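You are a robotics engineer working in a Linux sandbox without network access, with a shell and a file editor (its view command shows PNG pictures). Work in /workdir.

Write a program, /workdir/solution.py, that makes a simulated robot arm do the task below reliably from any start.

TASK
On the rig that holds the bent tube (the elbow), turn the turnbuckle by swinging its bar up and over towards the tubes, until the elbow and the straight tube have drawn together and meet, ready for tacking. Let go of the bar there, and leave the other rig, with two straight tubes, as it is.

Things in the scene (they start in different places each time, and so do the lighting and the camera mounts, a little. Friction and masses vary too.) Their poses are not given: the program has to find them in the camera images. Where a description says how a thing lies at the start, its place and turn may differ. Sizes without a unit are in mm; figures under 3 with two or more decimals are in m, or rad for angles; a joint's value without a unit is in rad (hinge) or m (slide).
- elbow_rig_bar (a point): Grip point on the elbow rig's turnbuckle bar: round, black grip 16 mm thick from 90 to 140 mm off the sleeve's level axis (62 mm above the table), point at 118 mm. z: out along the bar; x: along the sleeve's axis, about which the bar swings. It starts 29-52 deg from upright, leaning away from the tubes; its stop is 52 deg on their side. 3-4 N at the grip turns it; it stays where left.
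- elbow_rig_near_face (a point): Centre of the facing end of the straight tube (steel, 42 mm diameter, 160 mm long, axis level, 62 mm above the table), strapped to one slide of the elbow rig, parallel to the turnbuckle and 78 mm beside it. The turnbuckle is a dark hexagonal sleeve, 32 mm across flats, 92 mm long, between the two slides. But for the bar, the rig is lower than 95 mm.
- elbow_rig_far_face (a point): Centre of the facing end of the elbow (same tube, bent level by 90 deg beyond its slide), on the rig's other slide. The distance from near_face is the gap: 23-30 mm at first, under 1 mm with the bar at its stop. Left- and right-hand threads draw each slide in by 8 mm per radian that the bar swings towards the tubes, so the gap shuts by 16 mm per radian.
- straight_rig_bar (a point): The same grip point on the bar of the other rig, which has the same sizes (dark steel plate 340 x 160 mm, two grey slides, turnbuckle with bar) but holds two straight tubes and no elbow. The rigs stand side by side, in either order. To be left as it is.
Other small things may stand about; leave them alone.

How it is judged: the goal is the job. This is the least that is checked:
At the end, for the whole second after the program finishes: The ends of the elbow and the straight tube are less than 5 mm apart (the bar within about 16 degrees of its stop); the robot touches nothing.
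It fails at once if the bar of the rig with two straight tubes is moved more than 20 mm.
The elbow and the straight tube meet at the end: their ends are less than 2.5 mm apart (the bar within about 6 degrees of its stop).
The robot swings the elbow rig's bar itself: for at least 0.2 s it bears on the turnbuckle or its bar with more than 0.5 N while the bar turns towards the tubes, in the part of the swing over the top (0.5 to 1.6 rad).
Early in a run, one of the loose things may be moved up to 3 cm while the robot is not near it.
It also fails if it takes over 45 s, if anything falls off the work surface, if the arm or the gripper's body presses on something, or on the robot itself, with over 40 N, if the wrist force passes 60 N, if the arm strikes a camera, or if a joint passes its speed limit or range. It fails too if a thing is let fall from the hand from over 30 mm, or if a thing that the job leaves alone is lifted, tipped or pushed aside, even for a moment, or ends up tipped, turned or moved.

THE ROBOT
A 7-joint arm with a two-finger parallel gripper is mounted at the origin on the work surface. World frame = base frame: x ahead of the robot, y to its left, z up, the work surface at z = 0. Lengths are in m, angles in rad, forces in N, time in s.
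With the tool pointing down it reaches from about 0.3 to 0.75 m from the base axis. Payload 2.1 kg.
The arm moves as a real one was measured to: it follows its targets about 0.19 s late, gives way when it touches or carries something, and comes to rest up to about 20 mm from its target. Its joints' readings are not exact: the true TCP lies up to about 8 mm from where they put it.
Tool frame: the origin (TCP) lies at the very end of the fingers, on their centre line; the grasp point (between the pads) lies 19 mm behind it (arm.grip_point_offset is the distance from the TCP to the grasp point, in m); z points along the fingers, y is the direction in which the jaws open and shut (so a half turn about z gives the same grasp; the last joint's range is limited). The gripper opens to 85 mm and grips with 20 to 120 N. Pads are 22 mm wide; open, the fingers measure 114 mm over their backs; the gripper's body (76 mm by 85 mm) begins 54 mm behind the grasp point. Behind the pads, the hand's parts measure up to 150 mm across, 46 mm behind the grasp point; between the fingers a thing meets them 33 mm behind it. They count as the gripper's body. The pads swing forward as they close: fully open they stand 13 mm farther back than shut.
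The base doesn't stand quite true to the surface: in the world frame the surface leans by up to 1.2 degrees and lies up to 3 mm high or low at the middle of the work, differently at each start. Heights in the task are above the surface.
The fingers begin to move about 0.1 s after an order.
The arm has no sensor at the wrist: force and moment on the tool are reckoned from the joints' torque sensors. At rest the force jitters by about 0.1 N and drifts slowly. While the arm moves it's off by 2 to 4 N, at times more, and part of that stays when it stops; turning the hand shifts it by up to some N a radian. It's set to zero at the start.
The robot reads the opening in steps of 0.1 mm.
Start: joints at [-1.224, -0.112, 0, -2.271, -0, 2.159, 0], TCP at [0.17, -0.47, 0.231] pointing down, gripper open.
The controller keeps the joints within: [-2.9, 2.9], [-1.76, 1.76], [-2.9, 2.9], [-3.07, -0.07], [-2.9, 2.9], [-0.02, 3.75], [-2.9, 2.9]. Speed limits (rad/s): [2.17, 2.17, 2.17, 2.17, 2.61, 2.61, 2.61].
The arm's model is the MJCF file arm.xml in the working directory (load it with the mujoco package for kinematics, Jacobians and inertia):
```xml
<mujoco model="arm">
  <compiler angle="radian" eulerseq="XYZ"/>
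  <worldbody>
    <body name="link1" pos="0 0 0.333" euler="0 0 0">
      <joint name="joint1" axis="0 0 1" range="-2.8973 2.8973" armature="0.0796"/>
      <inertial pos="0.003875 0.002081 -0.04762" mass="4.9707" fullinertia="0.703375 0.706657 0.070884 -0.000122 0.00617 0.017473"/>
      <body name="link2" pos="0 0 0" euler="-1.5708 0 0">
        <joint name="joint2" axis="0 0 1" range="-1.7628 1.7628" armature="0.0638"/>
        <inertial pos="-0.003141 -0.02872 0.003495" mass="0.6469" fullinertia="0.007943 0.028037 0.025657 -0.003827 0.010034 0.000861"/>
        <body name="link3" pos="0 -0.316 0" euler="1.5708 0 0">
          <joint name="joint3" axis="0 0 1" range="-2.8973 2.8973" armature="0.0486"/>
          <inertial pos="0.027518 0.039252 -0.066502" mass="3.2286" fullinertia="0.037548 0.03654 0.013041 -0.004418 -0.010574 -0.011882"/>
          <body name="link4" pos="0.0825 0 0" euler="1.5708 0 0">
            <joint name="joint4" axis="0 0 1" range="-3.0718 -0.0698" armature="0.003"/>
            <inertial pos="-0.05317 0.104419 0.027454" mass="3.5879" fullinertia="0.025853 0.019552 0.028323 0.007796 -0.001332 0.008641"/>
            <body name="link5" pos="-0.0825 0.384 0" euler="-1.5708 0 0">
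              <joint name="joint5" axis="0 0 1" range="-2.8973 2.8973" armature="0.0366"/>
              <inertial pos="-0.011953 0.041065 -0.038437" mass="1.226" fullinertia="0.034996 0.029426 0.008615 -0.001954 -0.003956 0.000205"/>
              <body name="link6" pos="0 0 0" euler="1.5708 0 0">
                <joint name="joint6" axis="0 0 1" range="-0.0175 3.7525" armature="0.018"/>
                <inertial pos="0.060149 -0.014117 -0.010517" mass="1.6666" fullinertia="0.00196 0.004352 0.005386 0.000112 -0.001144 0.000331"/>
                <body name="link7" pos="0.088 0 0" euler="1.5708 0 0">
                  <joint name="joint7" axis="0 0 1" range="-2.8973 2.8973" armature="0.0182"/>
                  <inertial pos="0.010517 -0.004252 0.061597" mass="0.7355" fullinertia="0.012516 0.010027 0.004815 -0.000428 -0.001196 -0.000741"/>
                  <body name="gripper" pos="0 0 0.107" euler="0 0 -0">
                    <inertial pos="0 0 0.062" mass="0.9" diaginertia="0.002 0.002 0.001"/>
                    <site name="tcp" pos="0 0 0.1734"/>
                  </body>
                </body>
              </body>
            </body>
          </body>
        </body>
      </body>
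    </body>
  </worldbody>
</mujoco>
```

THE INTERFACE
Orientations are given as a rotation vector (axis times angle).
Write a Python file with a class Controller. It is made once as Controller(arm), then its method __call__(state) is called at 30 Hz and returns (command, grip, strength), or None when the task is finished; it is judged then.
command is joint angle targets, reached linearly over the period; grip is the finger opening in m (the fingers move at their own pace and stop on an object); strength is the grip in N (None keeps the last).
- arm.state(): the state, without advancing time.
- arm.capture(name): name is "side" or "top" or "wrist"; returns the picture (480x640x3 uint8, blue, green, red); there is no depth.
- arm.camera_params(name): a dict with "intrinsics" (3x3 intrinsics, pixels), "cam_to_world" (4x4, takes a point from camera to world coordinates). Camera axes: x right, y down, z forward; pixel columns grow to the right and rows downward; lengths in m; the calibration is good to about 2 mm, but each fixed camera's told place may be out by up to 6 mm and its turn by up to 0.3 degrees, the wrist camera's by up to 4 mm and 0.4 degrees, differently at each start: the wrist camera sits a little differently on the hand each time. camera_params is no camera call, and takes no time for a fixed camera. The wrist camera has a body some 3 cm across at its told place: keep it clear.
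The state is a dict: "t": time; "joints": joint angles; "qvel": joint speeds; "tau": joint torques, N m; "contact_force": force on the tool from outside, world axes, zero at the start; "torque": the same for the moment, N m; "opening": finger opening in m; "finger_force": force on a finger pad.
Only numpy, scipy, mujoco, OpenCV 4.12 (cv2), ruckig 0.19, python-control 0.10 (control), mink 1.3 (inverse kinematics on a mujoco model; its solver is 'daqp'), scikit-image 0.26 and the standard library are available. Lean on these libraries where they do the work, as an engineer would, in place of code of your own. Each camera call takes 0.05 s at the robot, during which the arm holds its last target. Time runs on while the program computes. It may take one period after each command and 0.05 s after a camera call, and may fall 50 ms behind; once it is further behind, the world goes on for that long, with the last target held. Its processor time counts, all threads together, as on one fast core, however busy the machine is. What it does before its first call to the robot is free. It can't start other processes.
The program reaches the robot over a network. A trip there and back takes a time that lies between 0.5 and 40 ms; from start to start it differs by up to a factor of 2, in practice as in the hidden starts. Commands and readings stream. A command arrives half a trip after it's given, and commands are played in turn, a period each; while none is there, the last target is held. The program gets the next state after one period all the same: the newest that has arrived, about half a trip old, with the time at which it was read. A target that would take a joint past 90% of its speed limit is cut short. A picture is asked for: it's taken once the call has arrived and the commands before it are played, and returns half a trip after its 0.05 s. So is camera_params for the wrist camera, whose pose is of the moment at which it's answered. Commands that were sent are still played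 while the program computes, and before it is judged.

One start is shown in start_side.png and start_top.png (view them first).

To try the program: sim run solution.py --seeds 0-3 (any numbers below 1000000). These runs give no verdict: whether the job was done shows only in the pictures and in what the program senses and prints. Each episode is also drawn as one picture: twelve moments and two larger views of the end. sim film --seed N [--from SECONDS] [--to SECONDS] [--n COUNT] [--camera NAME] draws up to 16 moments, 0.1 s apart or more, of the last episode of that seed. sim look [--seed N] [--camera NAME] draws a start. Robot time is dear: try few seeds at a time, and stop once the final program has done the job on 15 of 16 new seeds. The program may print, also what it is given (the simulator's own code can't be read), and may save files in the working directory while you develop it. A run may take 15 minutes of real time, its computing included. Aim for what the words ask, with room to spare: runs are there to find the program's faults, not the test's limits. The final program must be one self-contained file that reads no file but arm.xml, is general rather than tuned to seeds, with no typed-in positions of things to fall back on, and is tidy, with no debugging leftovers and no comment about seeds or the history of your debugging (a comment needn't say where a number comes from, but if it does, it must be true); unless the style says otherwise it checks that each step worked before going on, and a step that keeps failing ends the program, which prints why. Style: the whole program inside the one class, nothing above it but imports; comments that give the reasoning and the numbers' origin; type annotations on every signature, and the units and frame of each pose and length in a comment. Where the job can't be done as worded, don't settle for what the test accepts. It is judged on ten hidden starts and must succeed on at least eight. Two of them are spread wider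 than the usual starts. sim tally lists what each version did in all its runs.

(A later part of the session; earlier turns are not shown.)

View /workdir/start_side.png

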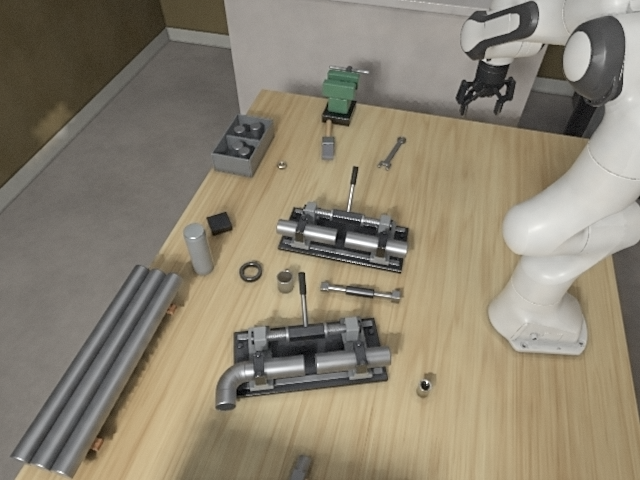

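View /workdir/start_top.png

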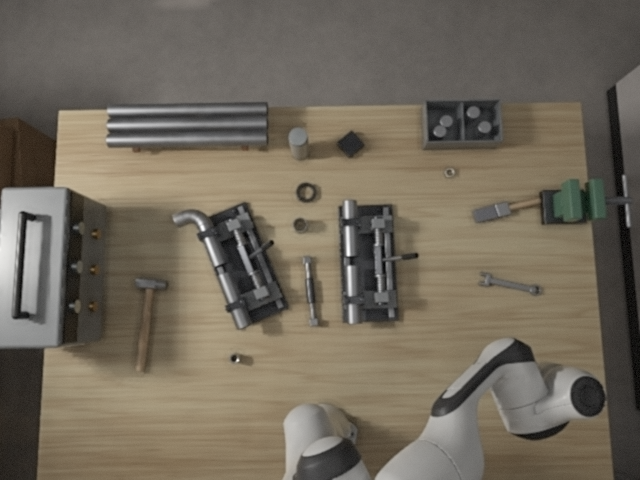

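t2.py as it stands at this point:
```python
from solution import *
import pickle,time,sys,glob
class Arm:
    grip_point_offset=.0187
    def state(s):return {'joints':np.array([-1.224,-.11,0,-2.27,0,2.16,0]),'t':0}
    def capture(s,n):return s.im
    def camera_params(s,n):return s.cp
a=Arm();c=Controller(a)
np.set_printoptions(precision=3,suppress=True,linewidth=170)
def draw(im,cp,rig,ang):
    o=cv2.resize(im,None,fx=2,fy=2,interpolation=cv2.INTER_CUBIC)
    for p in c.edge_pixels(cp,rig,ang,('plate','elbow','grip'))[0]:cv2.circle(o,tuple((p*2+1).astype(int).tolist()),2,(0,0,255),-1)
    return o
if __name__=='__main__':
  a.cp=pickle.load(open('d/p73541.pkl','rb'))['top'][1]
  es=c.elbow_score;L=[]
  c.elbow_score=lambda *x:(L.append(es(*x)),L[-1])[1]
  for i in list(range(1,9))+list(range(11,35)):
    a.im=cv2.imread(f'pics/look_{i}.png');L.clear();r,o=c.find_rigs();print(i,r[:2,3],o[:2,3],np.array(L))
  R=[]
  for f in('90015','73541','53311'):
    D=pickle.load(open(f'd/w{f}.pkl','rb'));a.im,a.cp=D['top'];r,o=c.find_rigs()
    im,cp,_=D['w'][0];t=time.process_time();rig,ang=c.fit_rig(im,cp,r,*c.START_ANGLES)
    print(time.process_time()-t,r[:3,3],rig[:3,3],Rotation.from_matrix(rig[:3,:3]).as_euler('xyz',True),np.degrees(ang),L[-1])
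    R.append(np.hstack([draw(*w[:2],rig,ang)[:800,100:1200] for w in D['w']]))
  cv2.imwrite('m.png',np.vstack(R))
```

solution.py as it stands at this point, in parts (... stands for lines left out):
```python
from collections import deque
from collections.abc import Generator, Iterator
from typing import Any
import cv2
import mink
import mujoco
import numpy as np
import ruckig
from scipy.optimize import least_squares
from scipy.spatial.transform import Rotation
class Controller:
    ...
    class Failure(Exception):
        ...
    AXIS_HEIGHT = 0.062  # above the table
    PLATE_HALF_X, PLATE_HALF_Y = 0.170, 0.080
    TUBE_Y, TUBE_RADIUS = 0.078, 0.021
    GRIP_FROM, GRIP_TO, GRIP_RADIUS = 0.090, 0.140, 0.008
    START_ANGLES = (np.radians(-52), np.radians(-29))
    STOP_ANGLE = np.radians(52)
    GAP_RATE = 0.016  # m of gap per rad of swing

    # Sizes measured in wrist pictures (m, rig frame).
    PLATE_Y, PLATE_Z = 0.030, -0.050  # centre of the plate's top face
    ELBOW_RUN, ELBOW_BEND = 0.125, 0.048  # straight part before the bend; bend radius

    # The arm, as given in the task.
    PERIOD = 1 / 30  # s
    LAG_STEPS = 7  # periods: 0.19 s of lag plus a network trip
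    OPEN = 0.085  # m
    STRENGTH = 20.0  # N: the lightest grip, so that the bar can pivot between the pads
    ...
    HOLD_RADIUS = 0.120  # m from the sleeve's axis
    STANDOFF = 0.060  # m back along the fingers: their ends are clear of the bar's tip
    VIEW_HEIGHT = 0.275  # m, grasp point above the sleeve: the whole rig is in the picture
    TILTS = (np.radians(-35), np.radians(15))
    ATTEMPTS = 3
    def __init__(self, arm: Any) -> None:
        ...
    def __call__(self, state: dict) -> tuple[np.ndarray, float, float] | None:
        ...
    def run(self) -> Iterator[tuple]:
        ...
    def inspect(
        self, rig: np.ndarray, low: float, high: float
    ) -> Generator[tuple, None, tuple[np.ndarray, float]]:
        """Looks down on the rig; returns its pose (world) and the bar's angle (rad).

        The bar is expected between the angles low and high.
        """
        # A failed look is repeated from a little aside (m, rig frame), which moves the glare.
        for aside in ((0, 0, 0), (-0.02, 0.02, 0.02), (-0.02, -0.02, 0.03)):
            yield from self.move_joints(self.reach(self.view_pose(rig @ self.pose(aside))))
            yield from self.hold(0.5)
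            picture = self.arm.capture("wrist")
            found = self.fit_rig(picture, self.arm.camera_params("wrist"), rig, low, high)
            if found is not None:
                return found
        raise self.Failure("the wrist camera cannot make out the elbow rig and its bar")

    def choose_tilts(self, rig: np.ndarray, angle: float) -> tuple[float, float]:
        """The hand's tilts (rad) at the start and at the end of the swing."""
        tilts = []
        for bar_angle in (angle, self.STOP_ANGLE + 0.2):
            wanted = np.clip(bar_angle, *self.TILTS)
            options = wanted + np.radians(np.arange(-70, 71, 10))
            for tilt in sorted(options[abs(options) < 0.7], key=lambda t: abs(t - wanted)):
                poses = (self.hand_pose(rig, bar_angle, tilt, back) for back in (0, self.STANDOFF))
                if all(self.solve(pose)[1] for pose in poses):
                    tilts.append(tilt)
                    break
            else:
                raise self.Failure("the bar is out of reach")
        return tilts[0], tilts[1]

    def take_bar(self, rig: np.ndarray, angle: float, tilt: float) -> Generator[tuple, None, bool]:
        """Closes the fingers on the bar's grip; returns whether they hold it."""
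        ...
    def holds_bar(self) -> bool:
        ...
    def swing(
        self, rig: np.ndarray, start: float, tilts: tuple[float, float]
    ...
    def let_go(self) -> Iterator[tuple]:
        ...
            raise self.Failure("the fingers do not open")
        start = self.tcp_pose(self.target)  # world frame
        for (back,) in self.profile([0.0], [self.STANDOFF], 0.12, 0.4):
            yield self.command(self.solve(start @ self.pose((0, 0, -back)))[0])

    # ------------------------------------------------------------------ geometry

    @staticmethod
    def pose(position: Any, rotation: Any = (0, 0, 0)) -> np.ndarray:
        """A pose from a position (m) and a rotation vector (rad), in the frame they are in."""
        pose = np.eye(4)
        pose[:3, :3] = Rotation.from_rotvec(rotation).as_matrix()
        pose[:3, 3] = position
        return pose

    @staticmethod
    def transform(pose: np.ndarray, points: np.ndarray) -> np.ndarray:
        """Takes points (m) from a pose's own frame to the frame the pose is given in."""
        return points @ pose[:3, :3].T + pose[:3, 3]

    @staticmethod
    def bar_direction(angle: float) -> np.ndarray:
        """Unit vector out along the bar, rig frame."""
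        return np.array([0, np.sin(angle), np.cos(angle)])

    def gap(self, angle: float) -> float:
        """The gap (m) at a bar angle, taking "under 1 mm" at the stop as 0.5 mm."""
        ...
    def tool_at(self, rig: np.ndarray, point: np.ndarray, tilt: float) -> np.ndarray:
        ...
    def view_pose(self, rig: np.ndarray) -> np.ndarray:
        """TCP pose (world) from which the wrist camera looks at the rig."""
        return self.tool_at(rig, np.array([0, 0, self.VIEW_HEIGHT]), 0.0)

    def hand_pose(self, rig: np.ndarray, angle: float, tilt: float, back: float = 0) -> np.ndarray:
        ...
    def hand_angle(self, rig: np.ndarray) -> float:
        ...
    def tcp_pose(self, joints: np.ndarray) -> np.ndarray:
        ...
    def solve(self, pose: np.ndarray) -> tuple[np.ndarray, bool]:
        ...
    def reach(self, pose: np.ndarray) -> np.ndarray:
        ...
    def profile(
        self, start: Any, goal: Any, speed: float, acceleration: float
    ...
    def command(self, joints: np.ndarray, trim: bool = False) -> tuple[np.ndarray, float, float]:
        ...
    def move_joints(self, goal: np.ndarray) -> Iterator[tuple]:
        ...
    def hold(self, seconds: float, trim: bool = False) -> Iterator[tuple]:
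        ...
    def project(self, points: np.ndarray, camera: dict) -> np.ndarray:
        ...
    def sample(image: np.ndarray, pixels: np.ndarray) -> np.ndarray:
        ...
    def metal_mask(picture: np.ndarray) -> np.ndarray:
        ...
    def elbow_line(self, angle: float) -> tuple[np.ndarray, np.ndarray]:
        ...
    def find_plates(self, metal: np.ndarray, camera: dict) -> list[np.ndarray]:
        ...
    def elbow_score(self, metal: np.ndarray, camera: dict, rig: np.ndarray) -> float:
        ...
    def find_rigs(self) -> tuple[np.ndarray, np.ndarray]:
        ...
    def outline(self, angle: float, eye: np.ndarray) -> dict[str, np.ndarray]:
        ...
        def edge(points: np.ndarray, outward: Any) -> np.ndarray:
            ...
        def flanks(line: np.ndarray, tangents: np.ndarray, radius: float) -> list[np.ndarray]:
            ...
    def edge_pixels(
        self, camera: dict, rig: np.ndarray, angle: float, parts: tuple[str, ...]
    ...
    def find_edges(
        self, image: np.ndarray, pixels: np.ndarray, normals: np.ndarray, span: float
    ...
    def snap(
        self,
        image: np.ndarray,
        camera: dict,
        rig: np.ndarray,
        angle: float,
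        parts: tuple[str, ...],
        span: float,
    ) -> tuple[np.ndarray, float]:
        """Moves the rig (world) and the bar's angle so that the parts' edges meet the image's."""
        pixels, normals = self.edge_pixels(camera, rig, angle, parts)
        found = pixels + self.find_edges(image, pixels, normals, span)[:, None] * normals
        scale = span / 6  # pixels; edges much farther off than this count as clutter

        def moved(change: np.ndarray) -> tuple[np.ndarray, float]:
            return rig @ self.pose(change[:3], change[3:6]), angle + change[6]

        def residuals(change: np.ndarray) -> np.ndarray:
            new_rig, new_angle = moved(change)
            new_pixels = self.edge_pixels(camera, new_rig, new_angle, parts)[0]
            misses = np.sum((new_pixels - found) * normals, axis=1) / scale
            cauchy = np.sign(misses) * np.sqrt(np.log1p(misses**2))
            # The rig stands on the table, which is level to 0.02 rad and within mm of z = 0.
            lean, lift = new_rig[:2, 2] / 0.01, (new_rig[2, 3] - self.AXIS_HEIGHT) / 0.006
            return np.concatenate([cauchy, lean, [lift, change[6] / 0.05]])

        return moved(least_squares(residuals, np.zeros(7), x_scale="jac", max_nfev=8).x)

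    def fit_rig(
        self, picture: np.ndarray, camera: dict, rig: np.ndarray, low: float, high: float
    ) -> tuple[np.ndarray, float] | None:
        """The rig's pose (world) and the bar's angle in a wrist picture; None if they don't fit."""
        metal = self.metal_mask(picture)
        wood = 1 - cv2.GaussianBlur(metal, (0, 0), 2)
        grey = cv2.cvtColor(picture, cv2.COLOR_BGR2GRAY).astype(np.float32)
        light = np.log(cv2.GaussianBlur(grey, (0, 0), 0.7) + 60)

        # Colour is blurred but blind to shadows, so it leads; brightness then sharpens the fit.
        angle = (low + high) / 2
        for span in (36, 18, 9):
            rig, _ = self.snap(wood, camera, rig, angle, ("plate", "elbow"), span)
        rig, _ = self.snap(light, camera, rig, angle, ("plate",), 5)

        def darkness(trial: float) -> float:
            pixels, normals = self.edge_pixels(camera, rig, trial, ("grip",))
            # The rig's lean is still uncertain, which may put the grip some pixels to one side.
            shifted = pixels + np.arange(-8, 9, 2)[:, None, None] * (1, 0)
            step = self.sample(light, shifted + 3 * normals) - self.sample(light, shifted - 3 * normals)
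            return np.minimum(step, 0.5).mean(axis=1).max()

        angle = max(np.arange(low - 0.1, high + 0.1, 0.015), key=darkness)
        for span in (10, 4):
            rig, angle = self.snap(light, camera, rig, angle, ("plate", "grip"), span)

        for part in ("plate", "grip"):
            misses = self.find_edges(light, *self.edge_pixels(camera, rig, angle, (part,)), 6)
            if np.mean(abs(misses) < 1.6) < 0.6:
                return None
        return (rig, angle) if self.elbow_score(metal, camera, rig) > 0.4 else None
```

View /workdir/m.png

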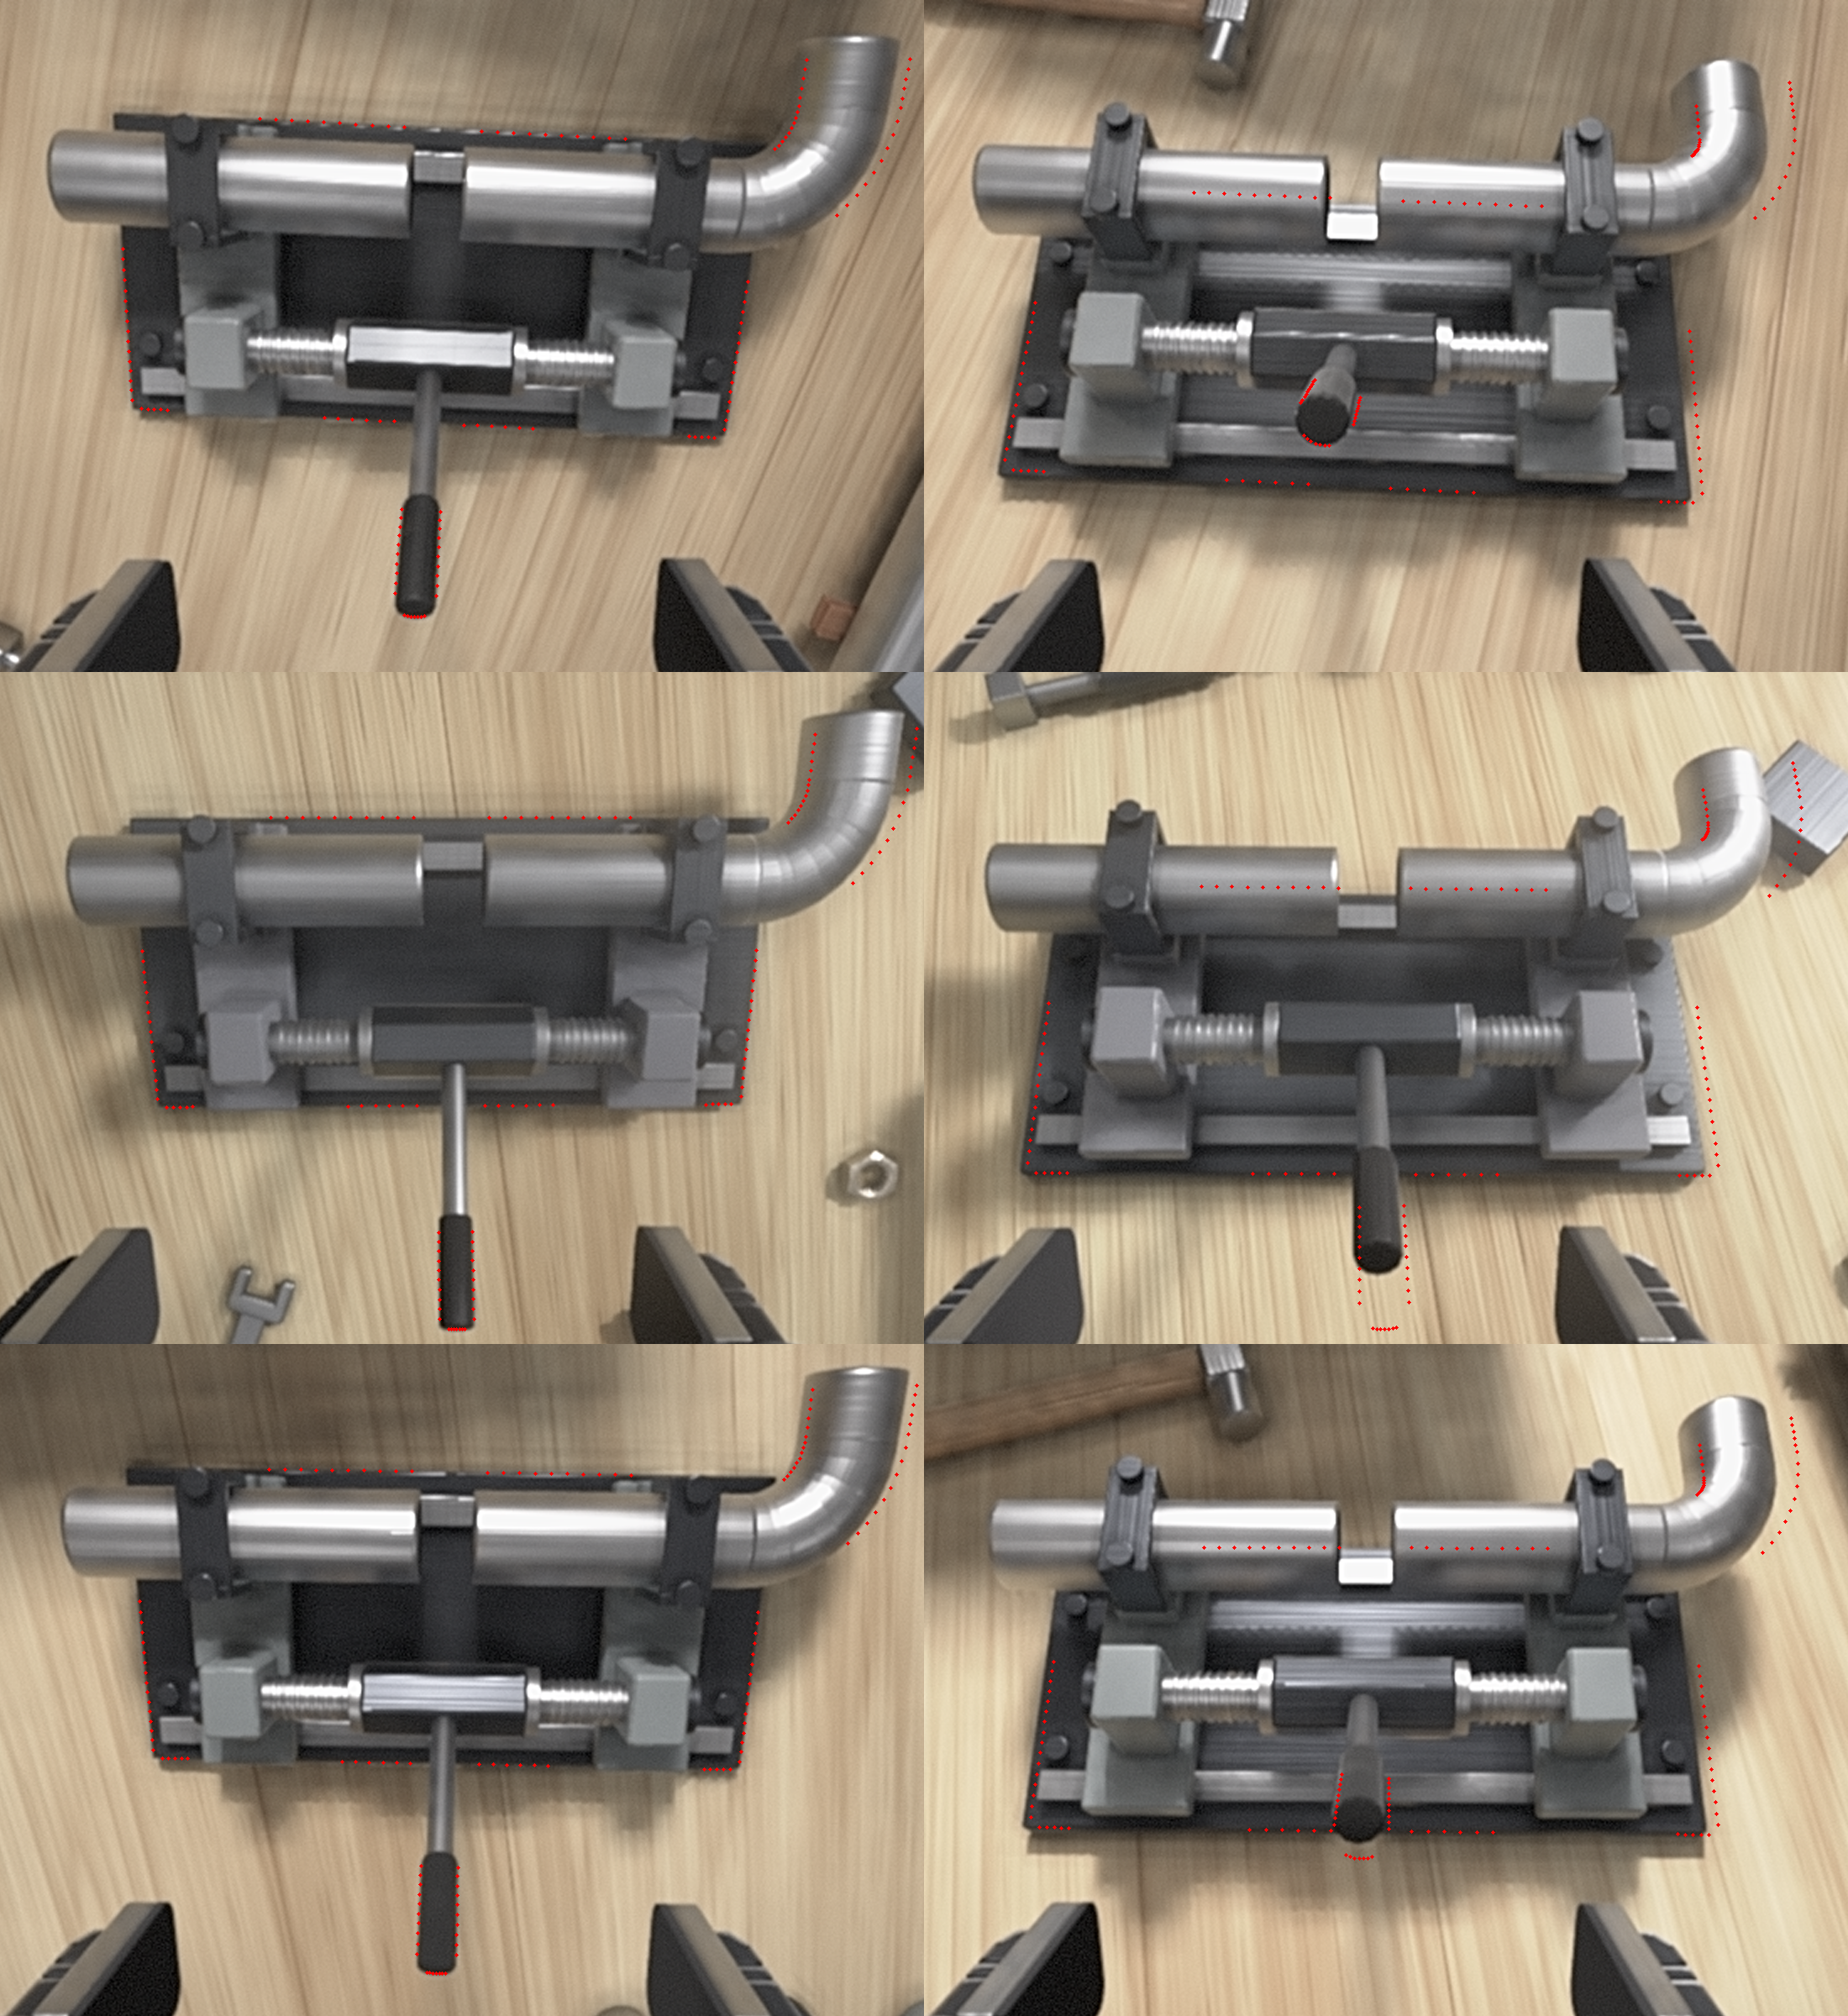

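```bash
cd /workdir; cat > t3.py <<'E'
from t2 import *
def line(im,p,q,sg,span=4):
    g=cv2.GaussianBlur(cv2.cvtColor(im,6).astype('f4'),(0,0),.8)
    P=np.linspace(p,q,40);d=np.subtract(q,p);n=np.array([-d[1],d[0]])/np.hypot(*d)*sg
    return c.find_edges(g,P,np.tile(n,(40,1)),span)
D=pickle.load(open('d/w73541.pkl','rb'))
np.set_printoptions(precision=2)
print(line(D['w'][0][0],(130,87),(505,87),-1))
print(line(D['w'][1][0],(112,300),(510,300),1))
D=pickle.load(open('d/w53311.pkl','rb'))
print(line(D['w'][0][0],(128,73),(508,79),-1))
print(line(D['w'][1][0],(114,290),(512,292),1))
o=[]
for f in('73541','53311'):
    D=pickle.load(open(f'd/w{f}.pkl','rb'));a.im,a.cp=D['top'];r,_=c.find_rigs()
    im,cp,_=D['w'][0];rig,ang=c.fit_rig(im,cp,r,*c.START_ANGLES)
    X,Y=np.meshgrid(np.arange(-.2,.24,.00025),np.arange(.16,-.06,-.00025))
    i=c.sample(im,c.project(c.transform(rig,np.dstack([X,Y,0*X])),cp))
    for y in(0,.078-.021,.078+.021):i[int((.16-y)*4000),::3]=(0,0,255)
    for x in(0,-.046,.046,-.174,-.014,.014,.16,.2):i[::3,int((.2+x)*4000)]=(0,0,255)
    o.append(i)
cv2.imwrite('m.png',np.vstack(o))
E
python t3.py
```

View /workdir/m.png

```text
[ 0.75  0.75  0.75  0.75  2.25  0.75  0.75  0.75  0.75  0.75  0.75  0.75  0.75  0.75  0.75  0.75  0.75  0.75  0.75  0.75  0.75  0.75  0.75  0.75  0.75  0.75  0.75  0.75
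  0.75  0.75  0.75  0.75  0.25  0.25 -3.75  1.75 -2.75  0.75  0.75  0.75]
[-0.25 -0.25 -0.25  0.25 -0.25 -1.75 -1.25 -2.25  4.   -1.75  0.25  4.    4.    4.    4.    4.    4.    4.    4.    3.75 -2.25 -3.25  0.25  4.    4.    4.    4.    4.
  3.75  4.    4.    4.    4.    4.    4.    4.    4.    4.    4.   -0.25]
[-0.25 -0.75  0.    0.25 -1.5   0.    0.25  0.25  0.25  0.5  -2.75 -2.5   0.   -1.75  0.5   0.5  -2.75 -2.5  -2.5  -2.25 -1.75 -1.5  -1.5  -2.25 -2.5  -2.25 -2.25 -2.
 -1.5  -0.25  0.25  0.    0.25  0.25  0.5   0.5   0.25  0.25  0.5   0.25]
[-1.25  4.    4.    4.   -1.   -0.5  -2.5  -1.   -1.75 -1.75  0.25  0.25  0.25  0.    0.   -0.5   0.25  0.25  1.75  4.    2.25  0.75  0.    0.    1.    0.5   0.25  0.25
  0.5  -0.25 -0.75 -1.75 -1.75 -2.   -1.5   0.5   0.5   0.75  0.75 -0.25]
```

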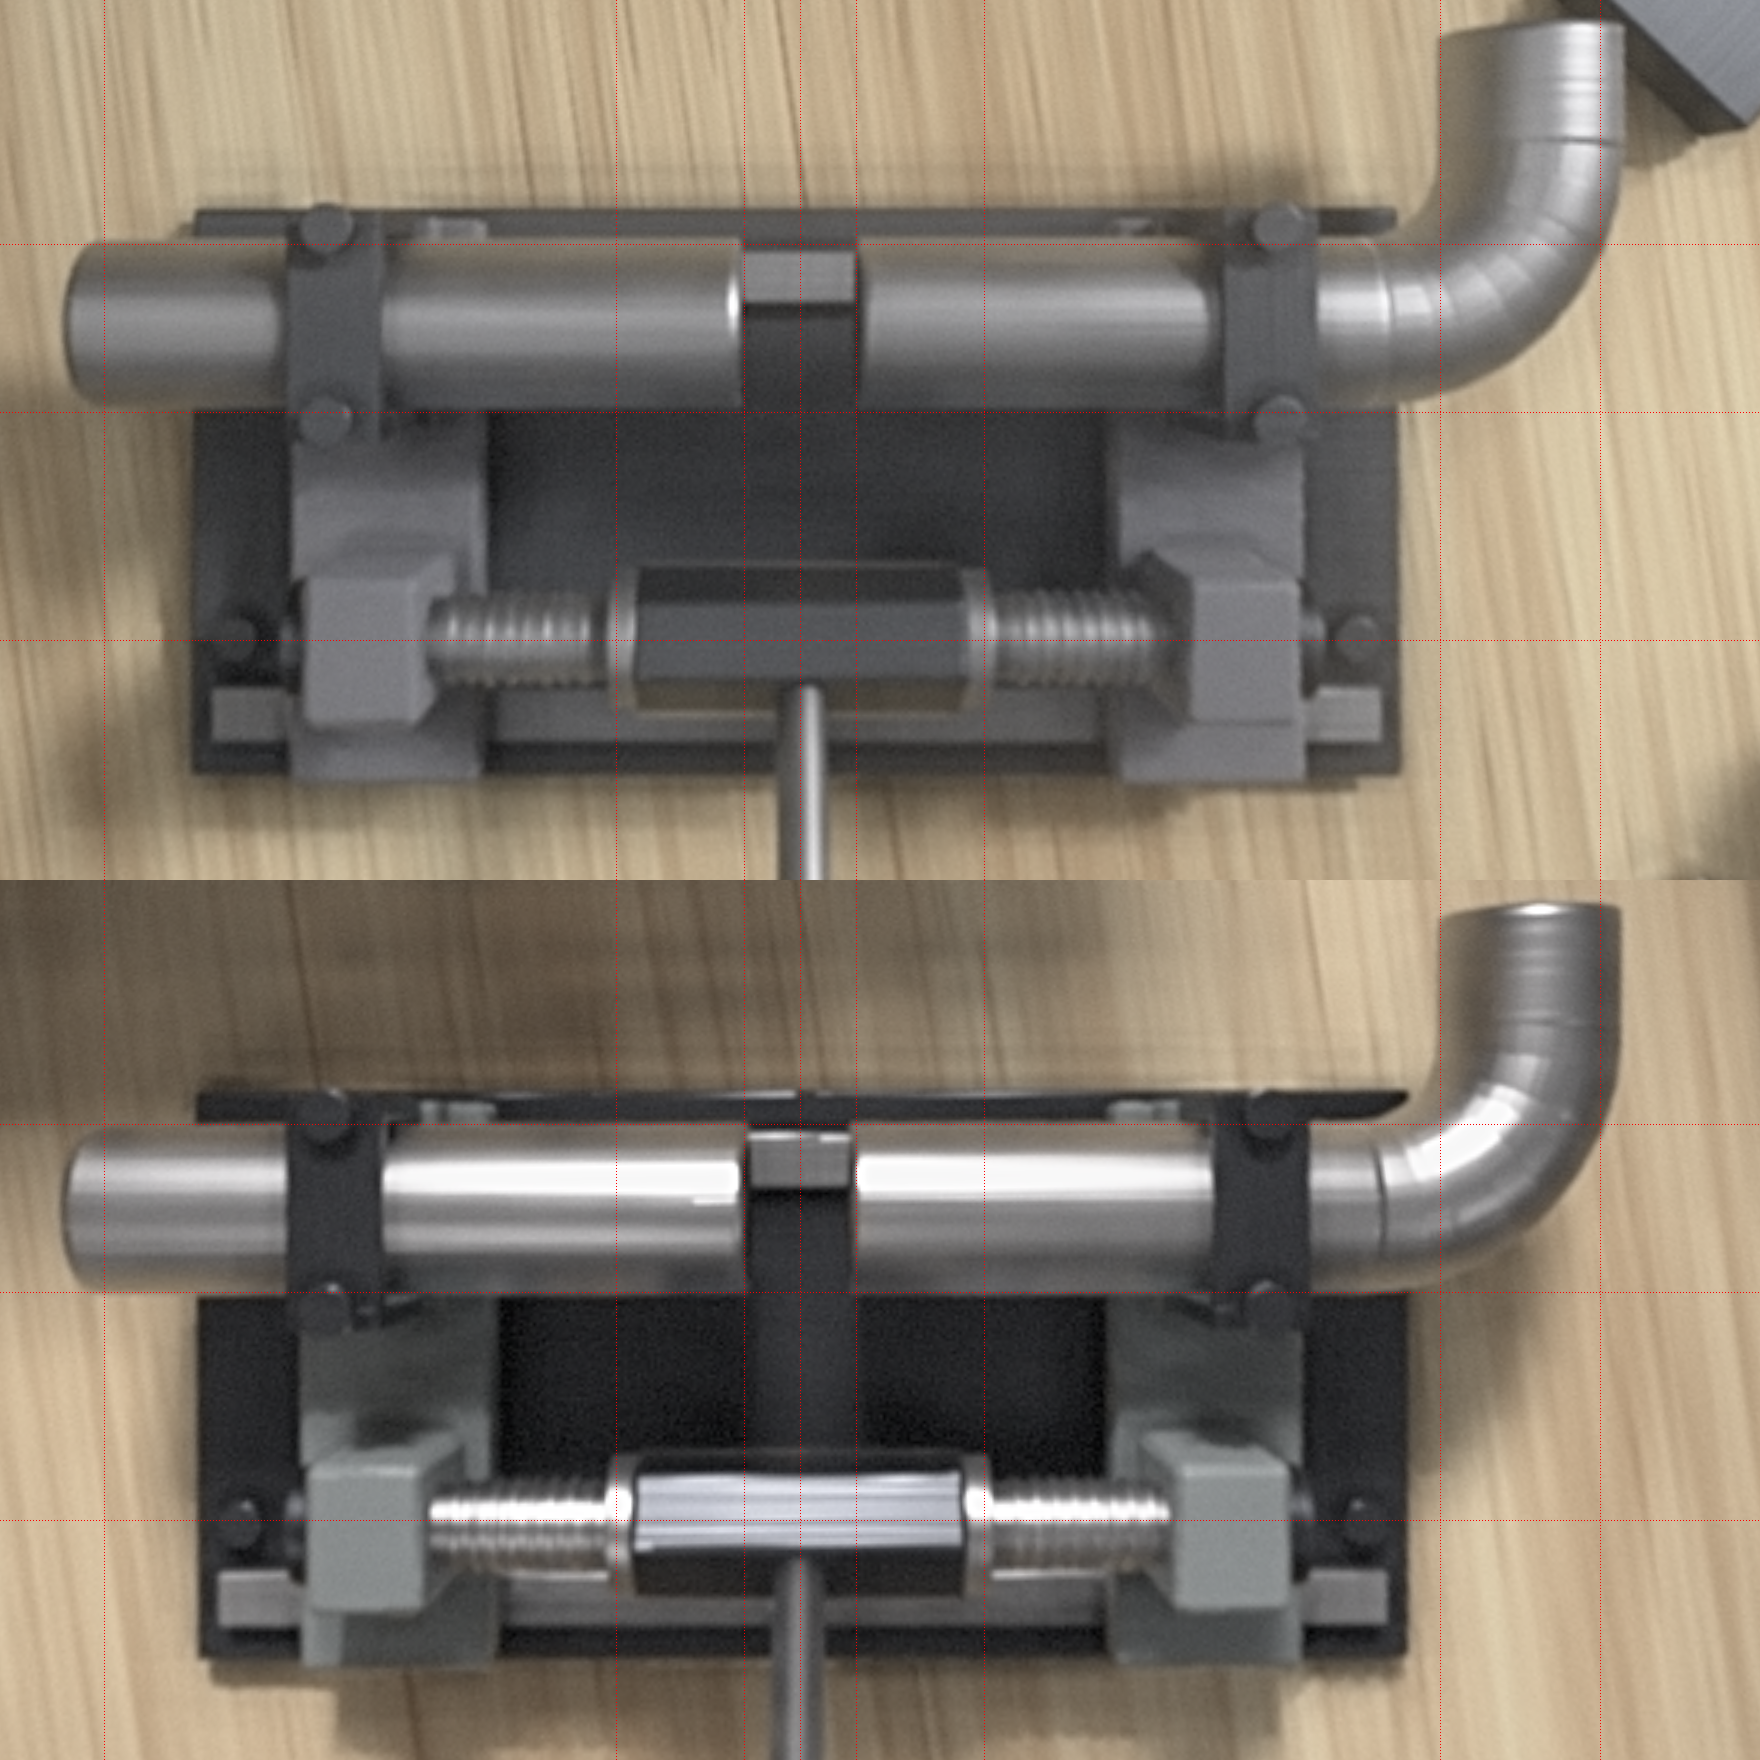

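```bash
cd /workdir; python - <<'E'
s=open('solution.py').read()
def rep(a,b):
    global s
    assert s.count(a)==1,a
    s=s.replace(a,b)
rep("0.125, 0.048","0.125, 0.045")
i=s.index("        # A failed look is repeated");j=s.index("    def choose_tilts")
s=s[:i]+'''        # A failed look is repeated from a little aside (m, rig frame), which moves the glare.
        for aside in np.array([(0, 0, 0), (-0.02, 0.03, 0.03), (0.02, 0.01, -0.02)]):
            picture, camera = yield from self.look(rig, aside)
            placed = self.fit_rig(picture, camera, rig, (low + high) / 2)
            if placed is None:
                continue
            rig, angle = self.fit_bar(picture, camera, placed, low, high)
            # Past about 35 deg the tip swings nearly along this line of sight, which leaves
            # the angle up to 10 deg in doubt. From nearer above the grip it is plain.
            if angle is not None and angle < np.radians(-35):
                shift = np.interp(angle, self.START_ANGLES, (-0.15, -0.02))
                picture, camera = yield from self.look(rig, aside + (0, shift, -0.02))
                _, angle = self.fit_bar(picture, camera, rig, low, high)
            if angle is not None:
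                return rig, angle
        raise self.Failure("the wrist camera cannot make out the elbow rig and its bar")

    def look(
        self, rig: np.ndarray, aside: np.ndarray
    ) -> Generator[tuple, None, tuple[np.ndarray, dict]]:
        """A wrist picture and its camera, taken aside (m, rig frame) of the usual viewpoint."""
        # The camera's pose is read, so the nearest pose within reach will do.
        yield from self.move_joints(self.solve(self.view_pose(rig @ self.pose(aside)))[0])
        yield from self.hold(0.5)
        return self.arm.capture("wrist"), self.arm.camera_params("wrist")

'''+s[j:]
rep("np.array([0, 0, self.VIEW_HEIGHT])","np.array([0, 0.02, self.VIEW_HEIGHT])")
rep('''        scale = span / 6''','''        seen = self.in_picture(image, pixels)
        scale = span / 6''')
rep("misses = np.sum((new_pixels - found) * normals, axis=1) / scale","misses = np.sum((new_pixels - found) * normals, axis=1)[seen] / scale")
rep('''    @staticmethod
    def metal_mask''','''    @staticmethod
    def in_picture(image: np.ndarray, pixels: np.ndarray) -> np.ndarray:
        """Which of the pixels (column, row) lie at least 5 pixels inside the image."""
        return np.all((pixels > 5) & (pixels < np.subtract(image.shape[::-1], 5)), axis=1)

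    @staticmethod
    def metal_mask''')
i=s.index("    def fit_rig(")
s=s[:i]+'''    def fit_rig(
        self, picture: np.ndarray, camera: dict, rig: np.ndarray, angle: float
    ) -> np.ndarray | None:
        """Corrects a rough rig pose (world) by a wrist picture; None if no elbow is there.

        This goes by colour, which is blurred but blind to shadows.
        """
        metal = self.metal_mask(picture)
        wood = 1 - cv2.GaussianBlur(metal, (0, 0), 2)
        for span in (50, 30, 18, 9):  # pixels, each about 1 mm on the plate
            rig, _ = self.snap(wood, camera, rig, angle, ("plate", "elbow"), span)
        return rig if self.elbow_score(metal, camera, rig) > 0.4 else None

    def fit_bar(
        self, picture: np.ndarray, camera: dict, rig: np.ndarray, low: float, high: float
    ) -> tuple[np.ndarray, float | None]:
        """The exact rig pose (world) and the bar's angle, which is None if the fit is poor.

        This goes by brightness, which is sharp: plate and grip are darker than what is behind.
        """
        grey = cv2.cvtColor(picture, cv2.COLOR_BGR2GRAY).astype(np.float32)
        light = np.log(cv2.GaussianBlur(grey, (0, 0), 0.7) + 60)
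        rig, _ = self.snap(light, camera, rig, low, ("plate",), 6)

        def contrast(trial: float) -> float:
            pixels, normals = self.edge_pixels(camera, rig, trial, ("grip",))
            # The rig's lean is still uncertain, which may put the grip some pixels to one side.
            shifted = pixels + np.arange(-8, 9, 2)[:, None, None] * (1, 0)
            outside = self.sample(light, shifted + 3 * normals)
            inside = self.sample(light, shifted - 3 * normals)
            return np.minimum(outside - inside, 0.5).mean(axis=1).max()

        angle = max(np.arange(low - 0.1, high + 0.1, 0.015), key=contrast)
        for span in (10, 4):  # pixels
            rig, angle = self.snap(light, camera, rig, angle, ("plate", "grip"), span)

        for part in ("plate", "grip"):
            pixels, normals = self.edge_pixels(camera, rig, angle, (part,))
            misses = self.find_edges(light, pixels, normals, 6)[self.in_picture(light, pixels)]
            if np.sum(abs(misses) < 1.6) <= 0.5 * len(misses):
                return rig, None
        return rig, angle
'''
open('solution.py','w').write(s)
E
cat > tail.txt <<'E'

import pickle
Base=Controller
class Controller(Base):
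    def __init__(s,arm):
        s.D={'looks':[],'log':[],'insp':[]};s.ph='';super().__init__(arm)
    def __call__(s,st):
        r=super().__call__(st)
        s.D['log'].append((st,s.target,s.trim,s.ph))
        if r is None:
            f='d/r%s.pkl'%s.tag;print(f);pickle.dump(s.D,open(f,'wb'))
        return r
    def run(s):
        s.tag=int(abs(s.arm.camera_params('top')['cam_to_world'][:3,3].sum())*1e7)%100000
        yield from super().run()
        print('job time %.1f'%s.state['t'])
        if EXTRA:
            rig=s.D['insp'][-1][0]
            yield from s.look(rig,np.array([-.10,.06,-.09]))
    def look(s,*a):
        s.ph='look';r=yield from super().look(*a);s.D['looks'].append((*r,a[0]));return r
    def inspect(s,*a):
        r=yield from super().inspect(*a);s.D['insp'].append(r)
        print('t %.1f'%s.state['t'],r[0][:3,3].round(4),Rotation.from_matrix(r[0][:3,:3]).as_euler('xyz',True).round(1),'bar %.1f'%np.degrees(r[1]),'looks',len(s.D['looks']));return r
    def take_bar(s,*a):
        s.ph='take';return (yield from super().take_bar(*a))
    def swing(s,*a):
        s.ph='swing';r=yield from super().swing(*a);print('swing',[np.degrees(x).round(1) for x in a[1:]],'-> %.1f'%np.degrees(r[0]),r[1:]);return r
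    def let_go(s,*a):
        s.ph='let';return (yield from super().let_go(*a))
E
cat > lg.py <<'E'
from t2 import *
D=pickle.load(open(sys.argv[1],'rb'));rig=D['insp'][0][0];inv=np.linalg.inv(rig)
def f(q):
    T=inv@c.tcp_pose(q);p=T[:3,3]-.0187*T[:3,2]
    return 'x%5.1f r%6.1f a%6.1f tl%6.1f'%(p[0]*1e3,np.hypot(*p[1:])*1e3,np.degrees(np.arctan2(p[1],p[2])),np.degrees(np.arctan2(-T[1,2],-T[2,2])))
for st,q,tr,ph in D['log'][::int(sys.argv[2])]:
    if ph in('take','swing','let'):print('%5.2f %5s'%(st['t'],ph),f(q),'|',f(st['joints']),(st['contact_force']@rig[:3,:3]).round(1),'%.1f %.0f'%(st['opening']*1e3,st['finger_force']))
E
(cat solution.py tail.txt; echo EXTRA=1) > dev.py; sim run dev.py --seeds 0-1
```

```text
seed 0: ran (20.52 s, 0.5 s of it while the program computed)
  peaks (forces smoothed over 0.04 s; joint_speed as a share of its limit): {'wrist_N': 15.98, 'joint_speed': 0.54}
  printed:
    t 3.8 [0.5566 0.2969 0.0704] [ 0.2 -0.3 12.1] bar -29.5 looks 1
    swing [np.float64(-29.5), array([-29.5,  15. ])] -> 52.4 (True,)
    t 17.3 [0.5563 0.297  0.0702] [ 0.4 -0.4 12.4] bar 51.5 looks 2
    Done: stop felt, bar seen at 51.5 deg.
    job time 17.3
    d/r82150.pkl
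seed 1: ran (22.74 s, 0.64 s of it while the program computed)
  peaks (forces smoothed over 0.04 s; joint_speed as a share of its limit): {'wrist_N': 15.56, 'joint_speed': 0.46}
  printed:
    t 5.0 [ 0.493  -0.2684  0.0647] [ 0.5  0.8 -8.9] bar -48.4 looks 2
    swing [np.float64(-48.4), array([-35.,  15.])] -> 55.1 (True,)
    t 19.4 [ 0.4927 -0.2683  0.064 ] [ 0.1  0.7 -8.9] bar 53.1 looks 3
    Done: stop felt, bar seen at 53.1 deg.
    job time 19.4
    d/r68297.pkl
seed 0 drawn, picture: /workdir/pics/film_7_0.png
seed 1 drawn, picture: /workdir/pics/film_7_1.png
2 run
```

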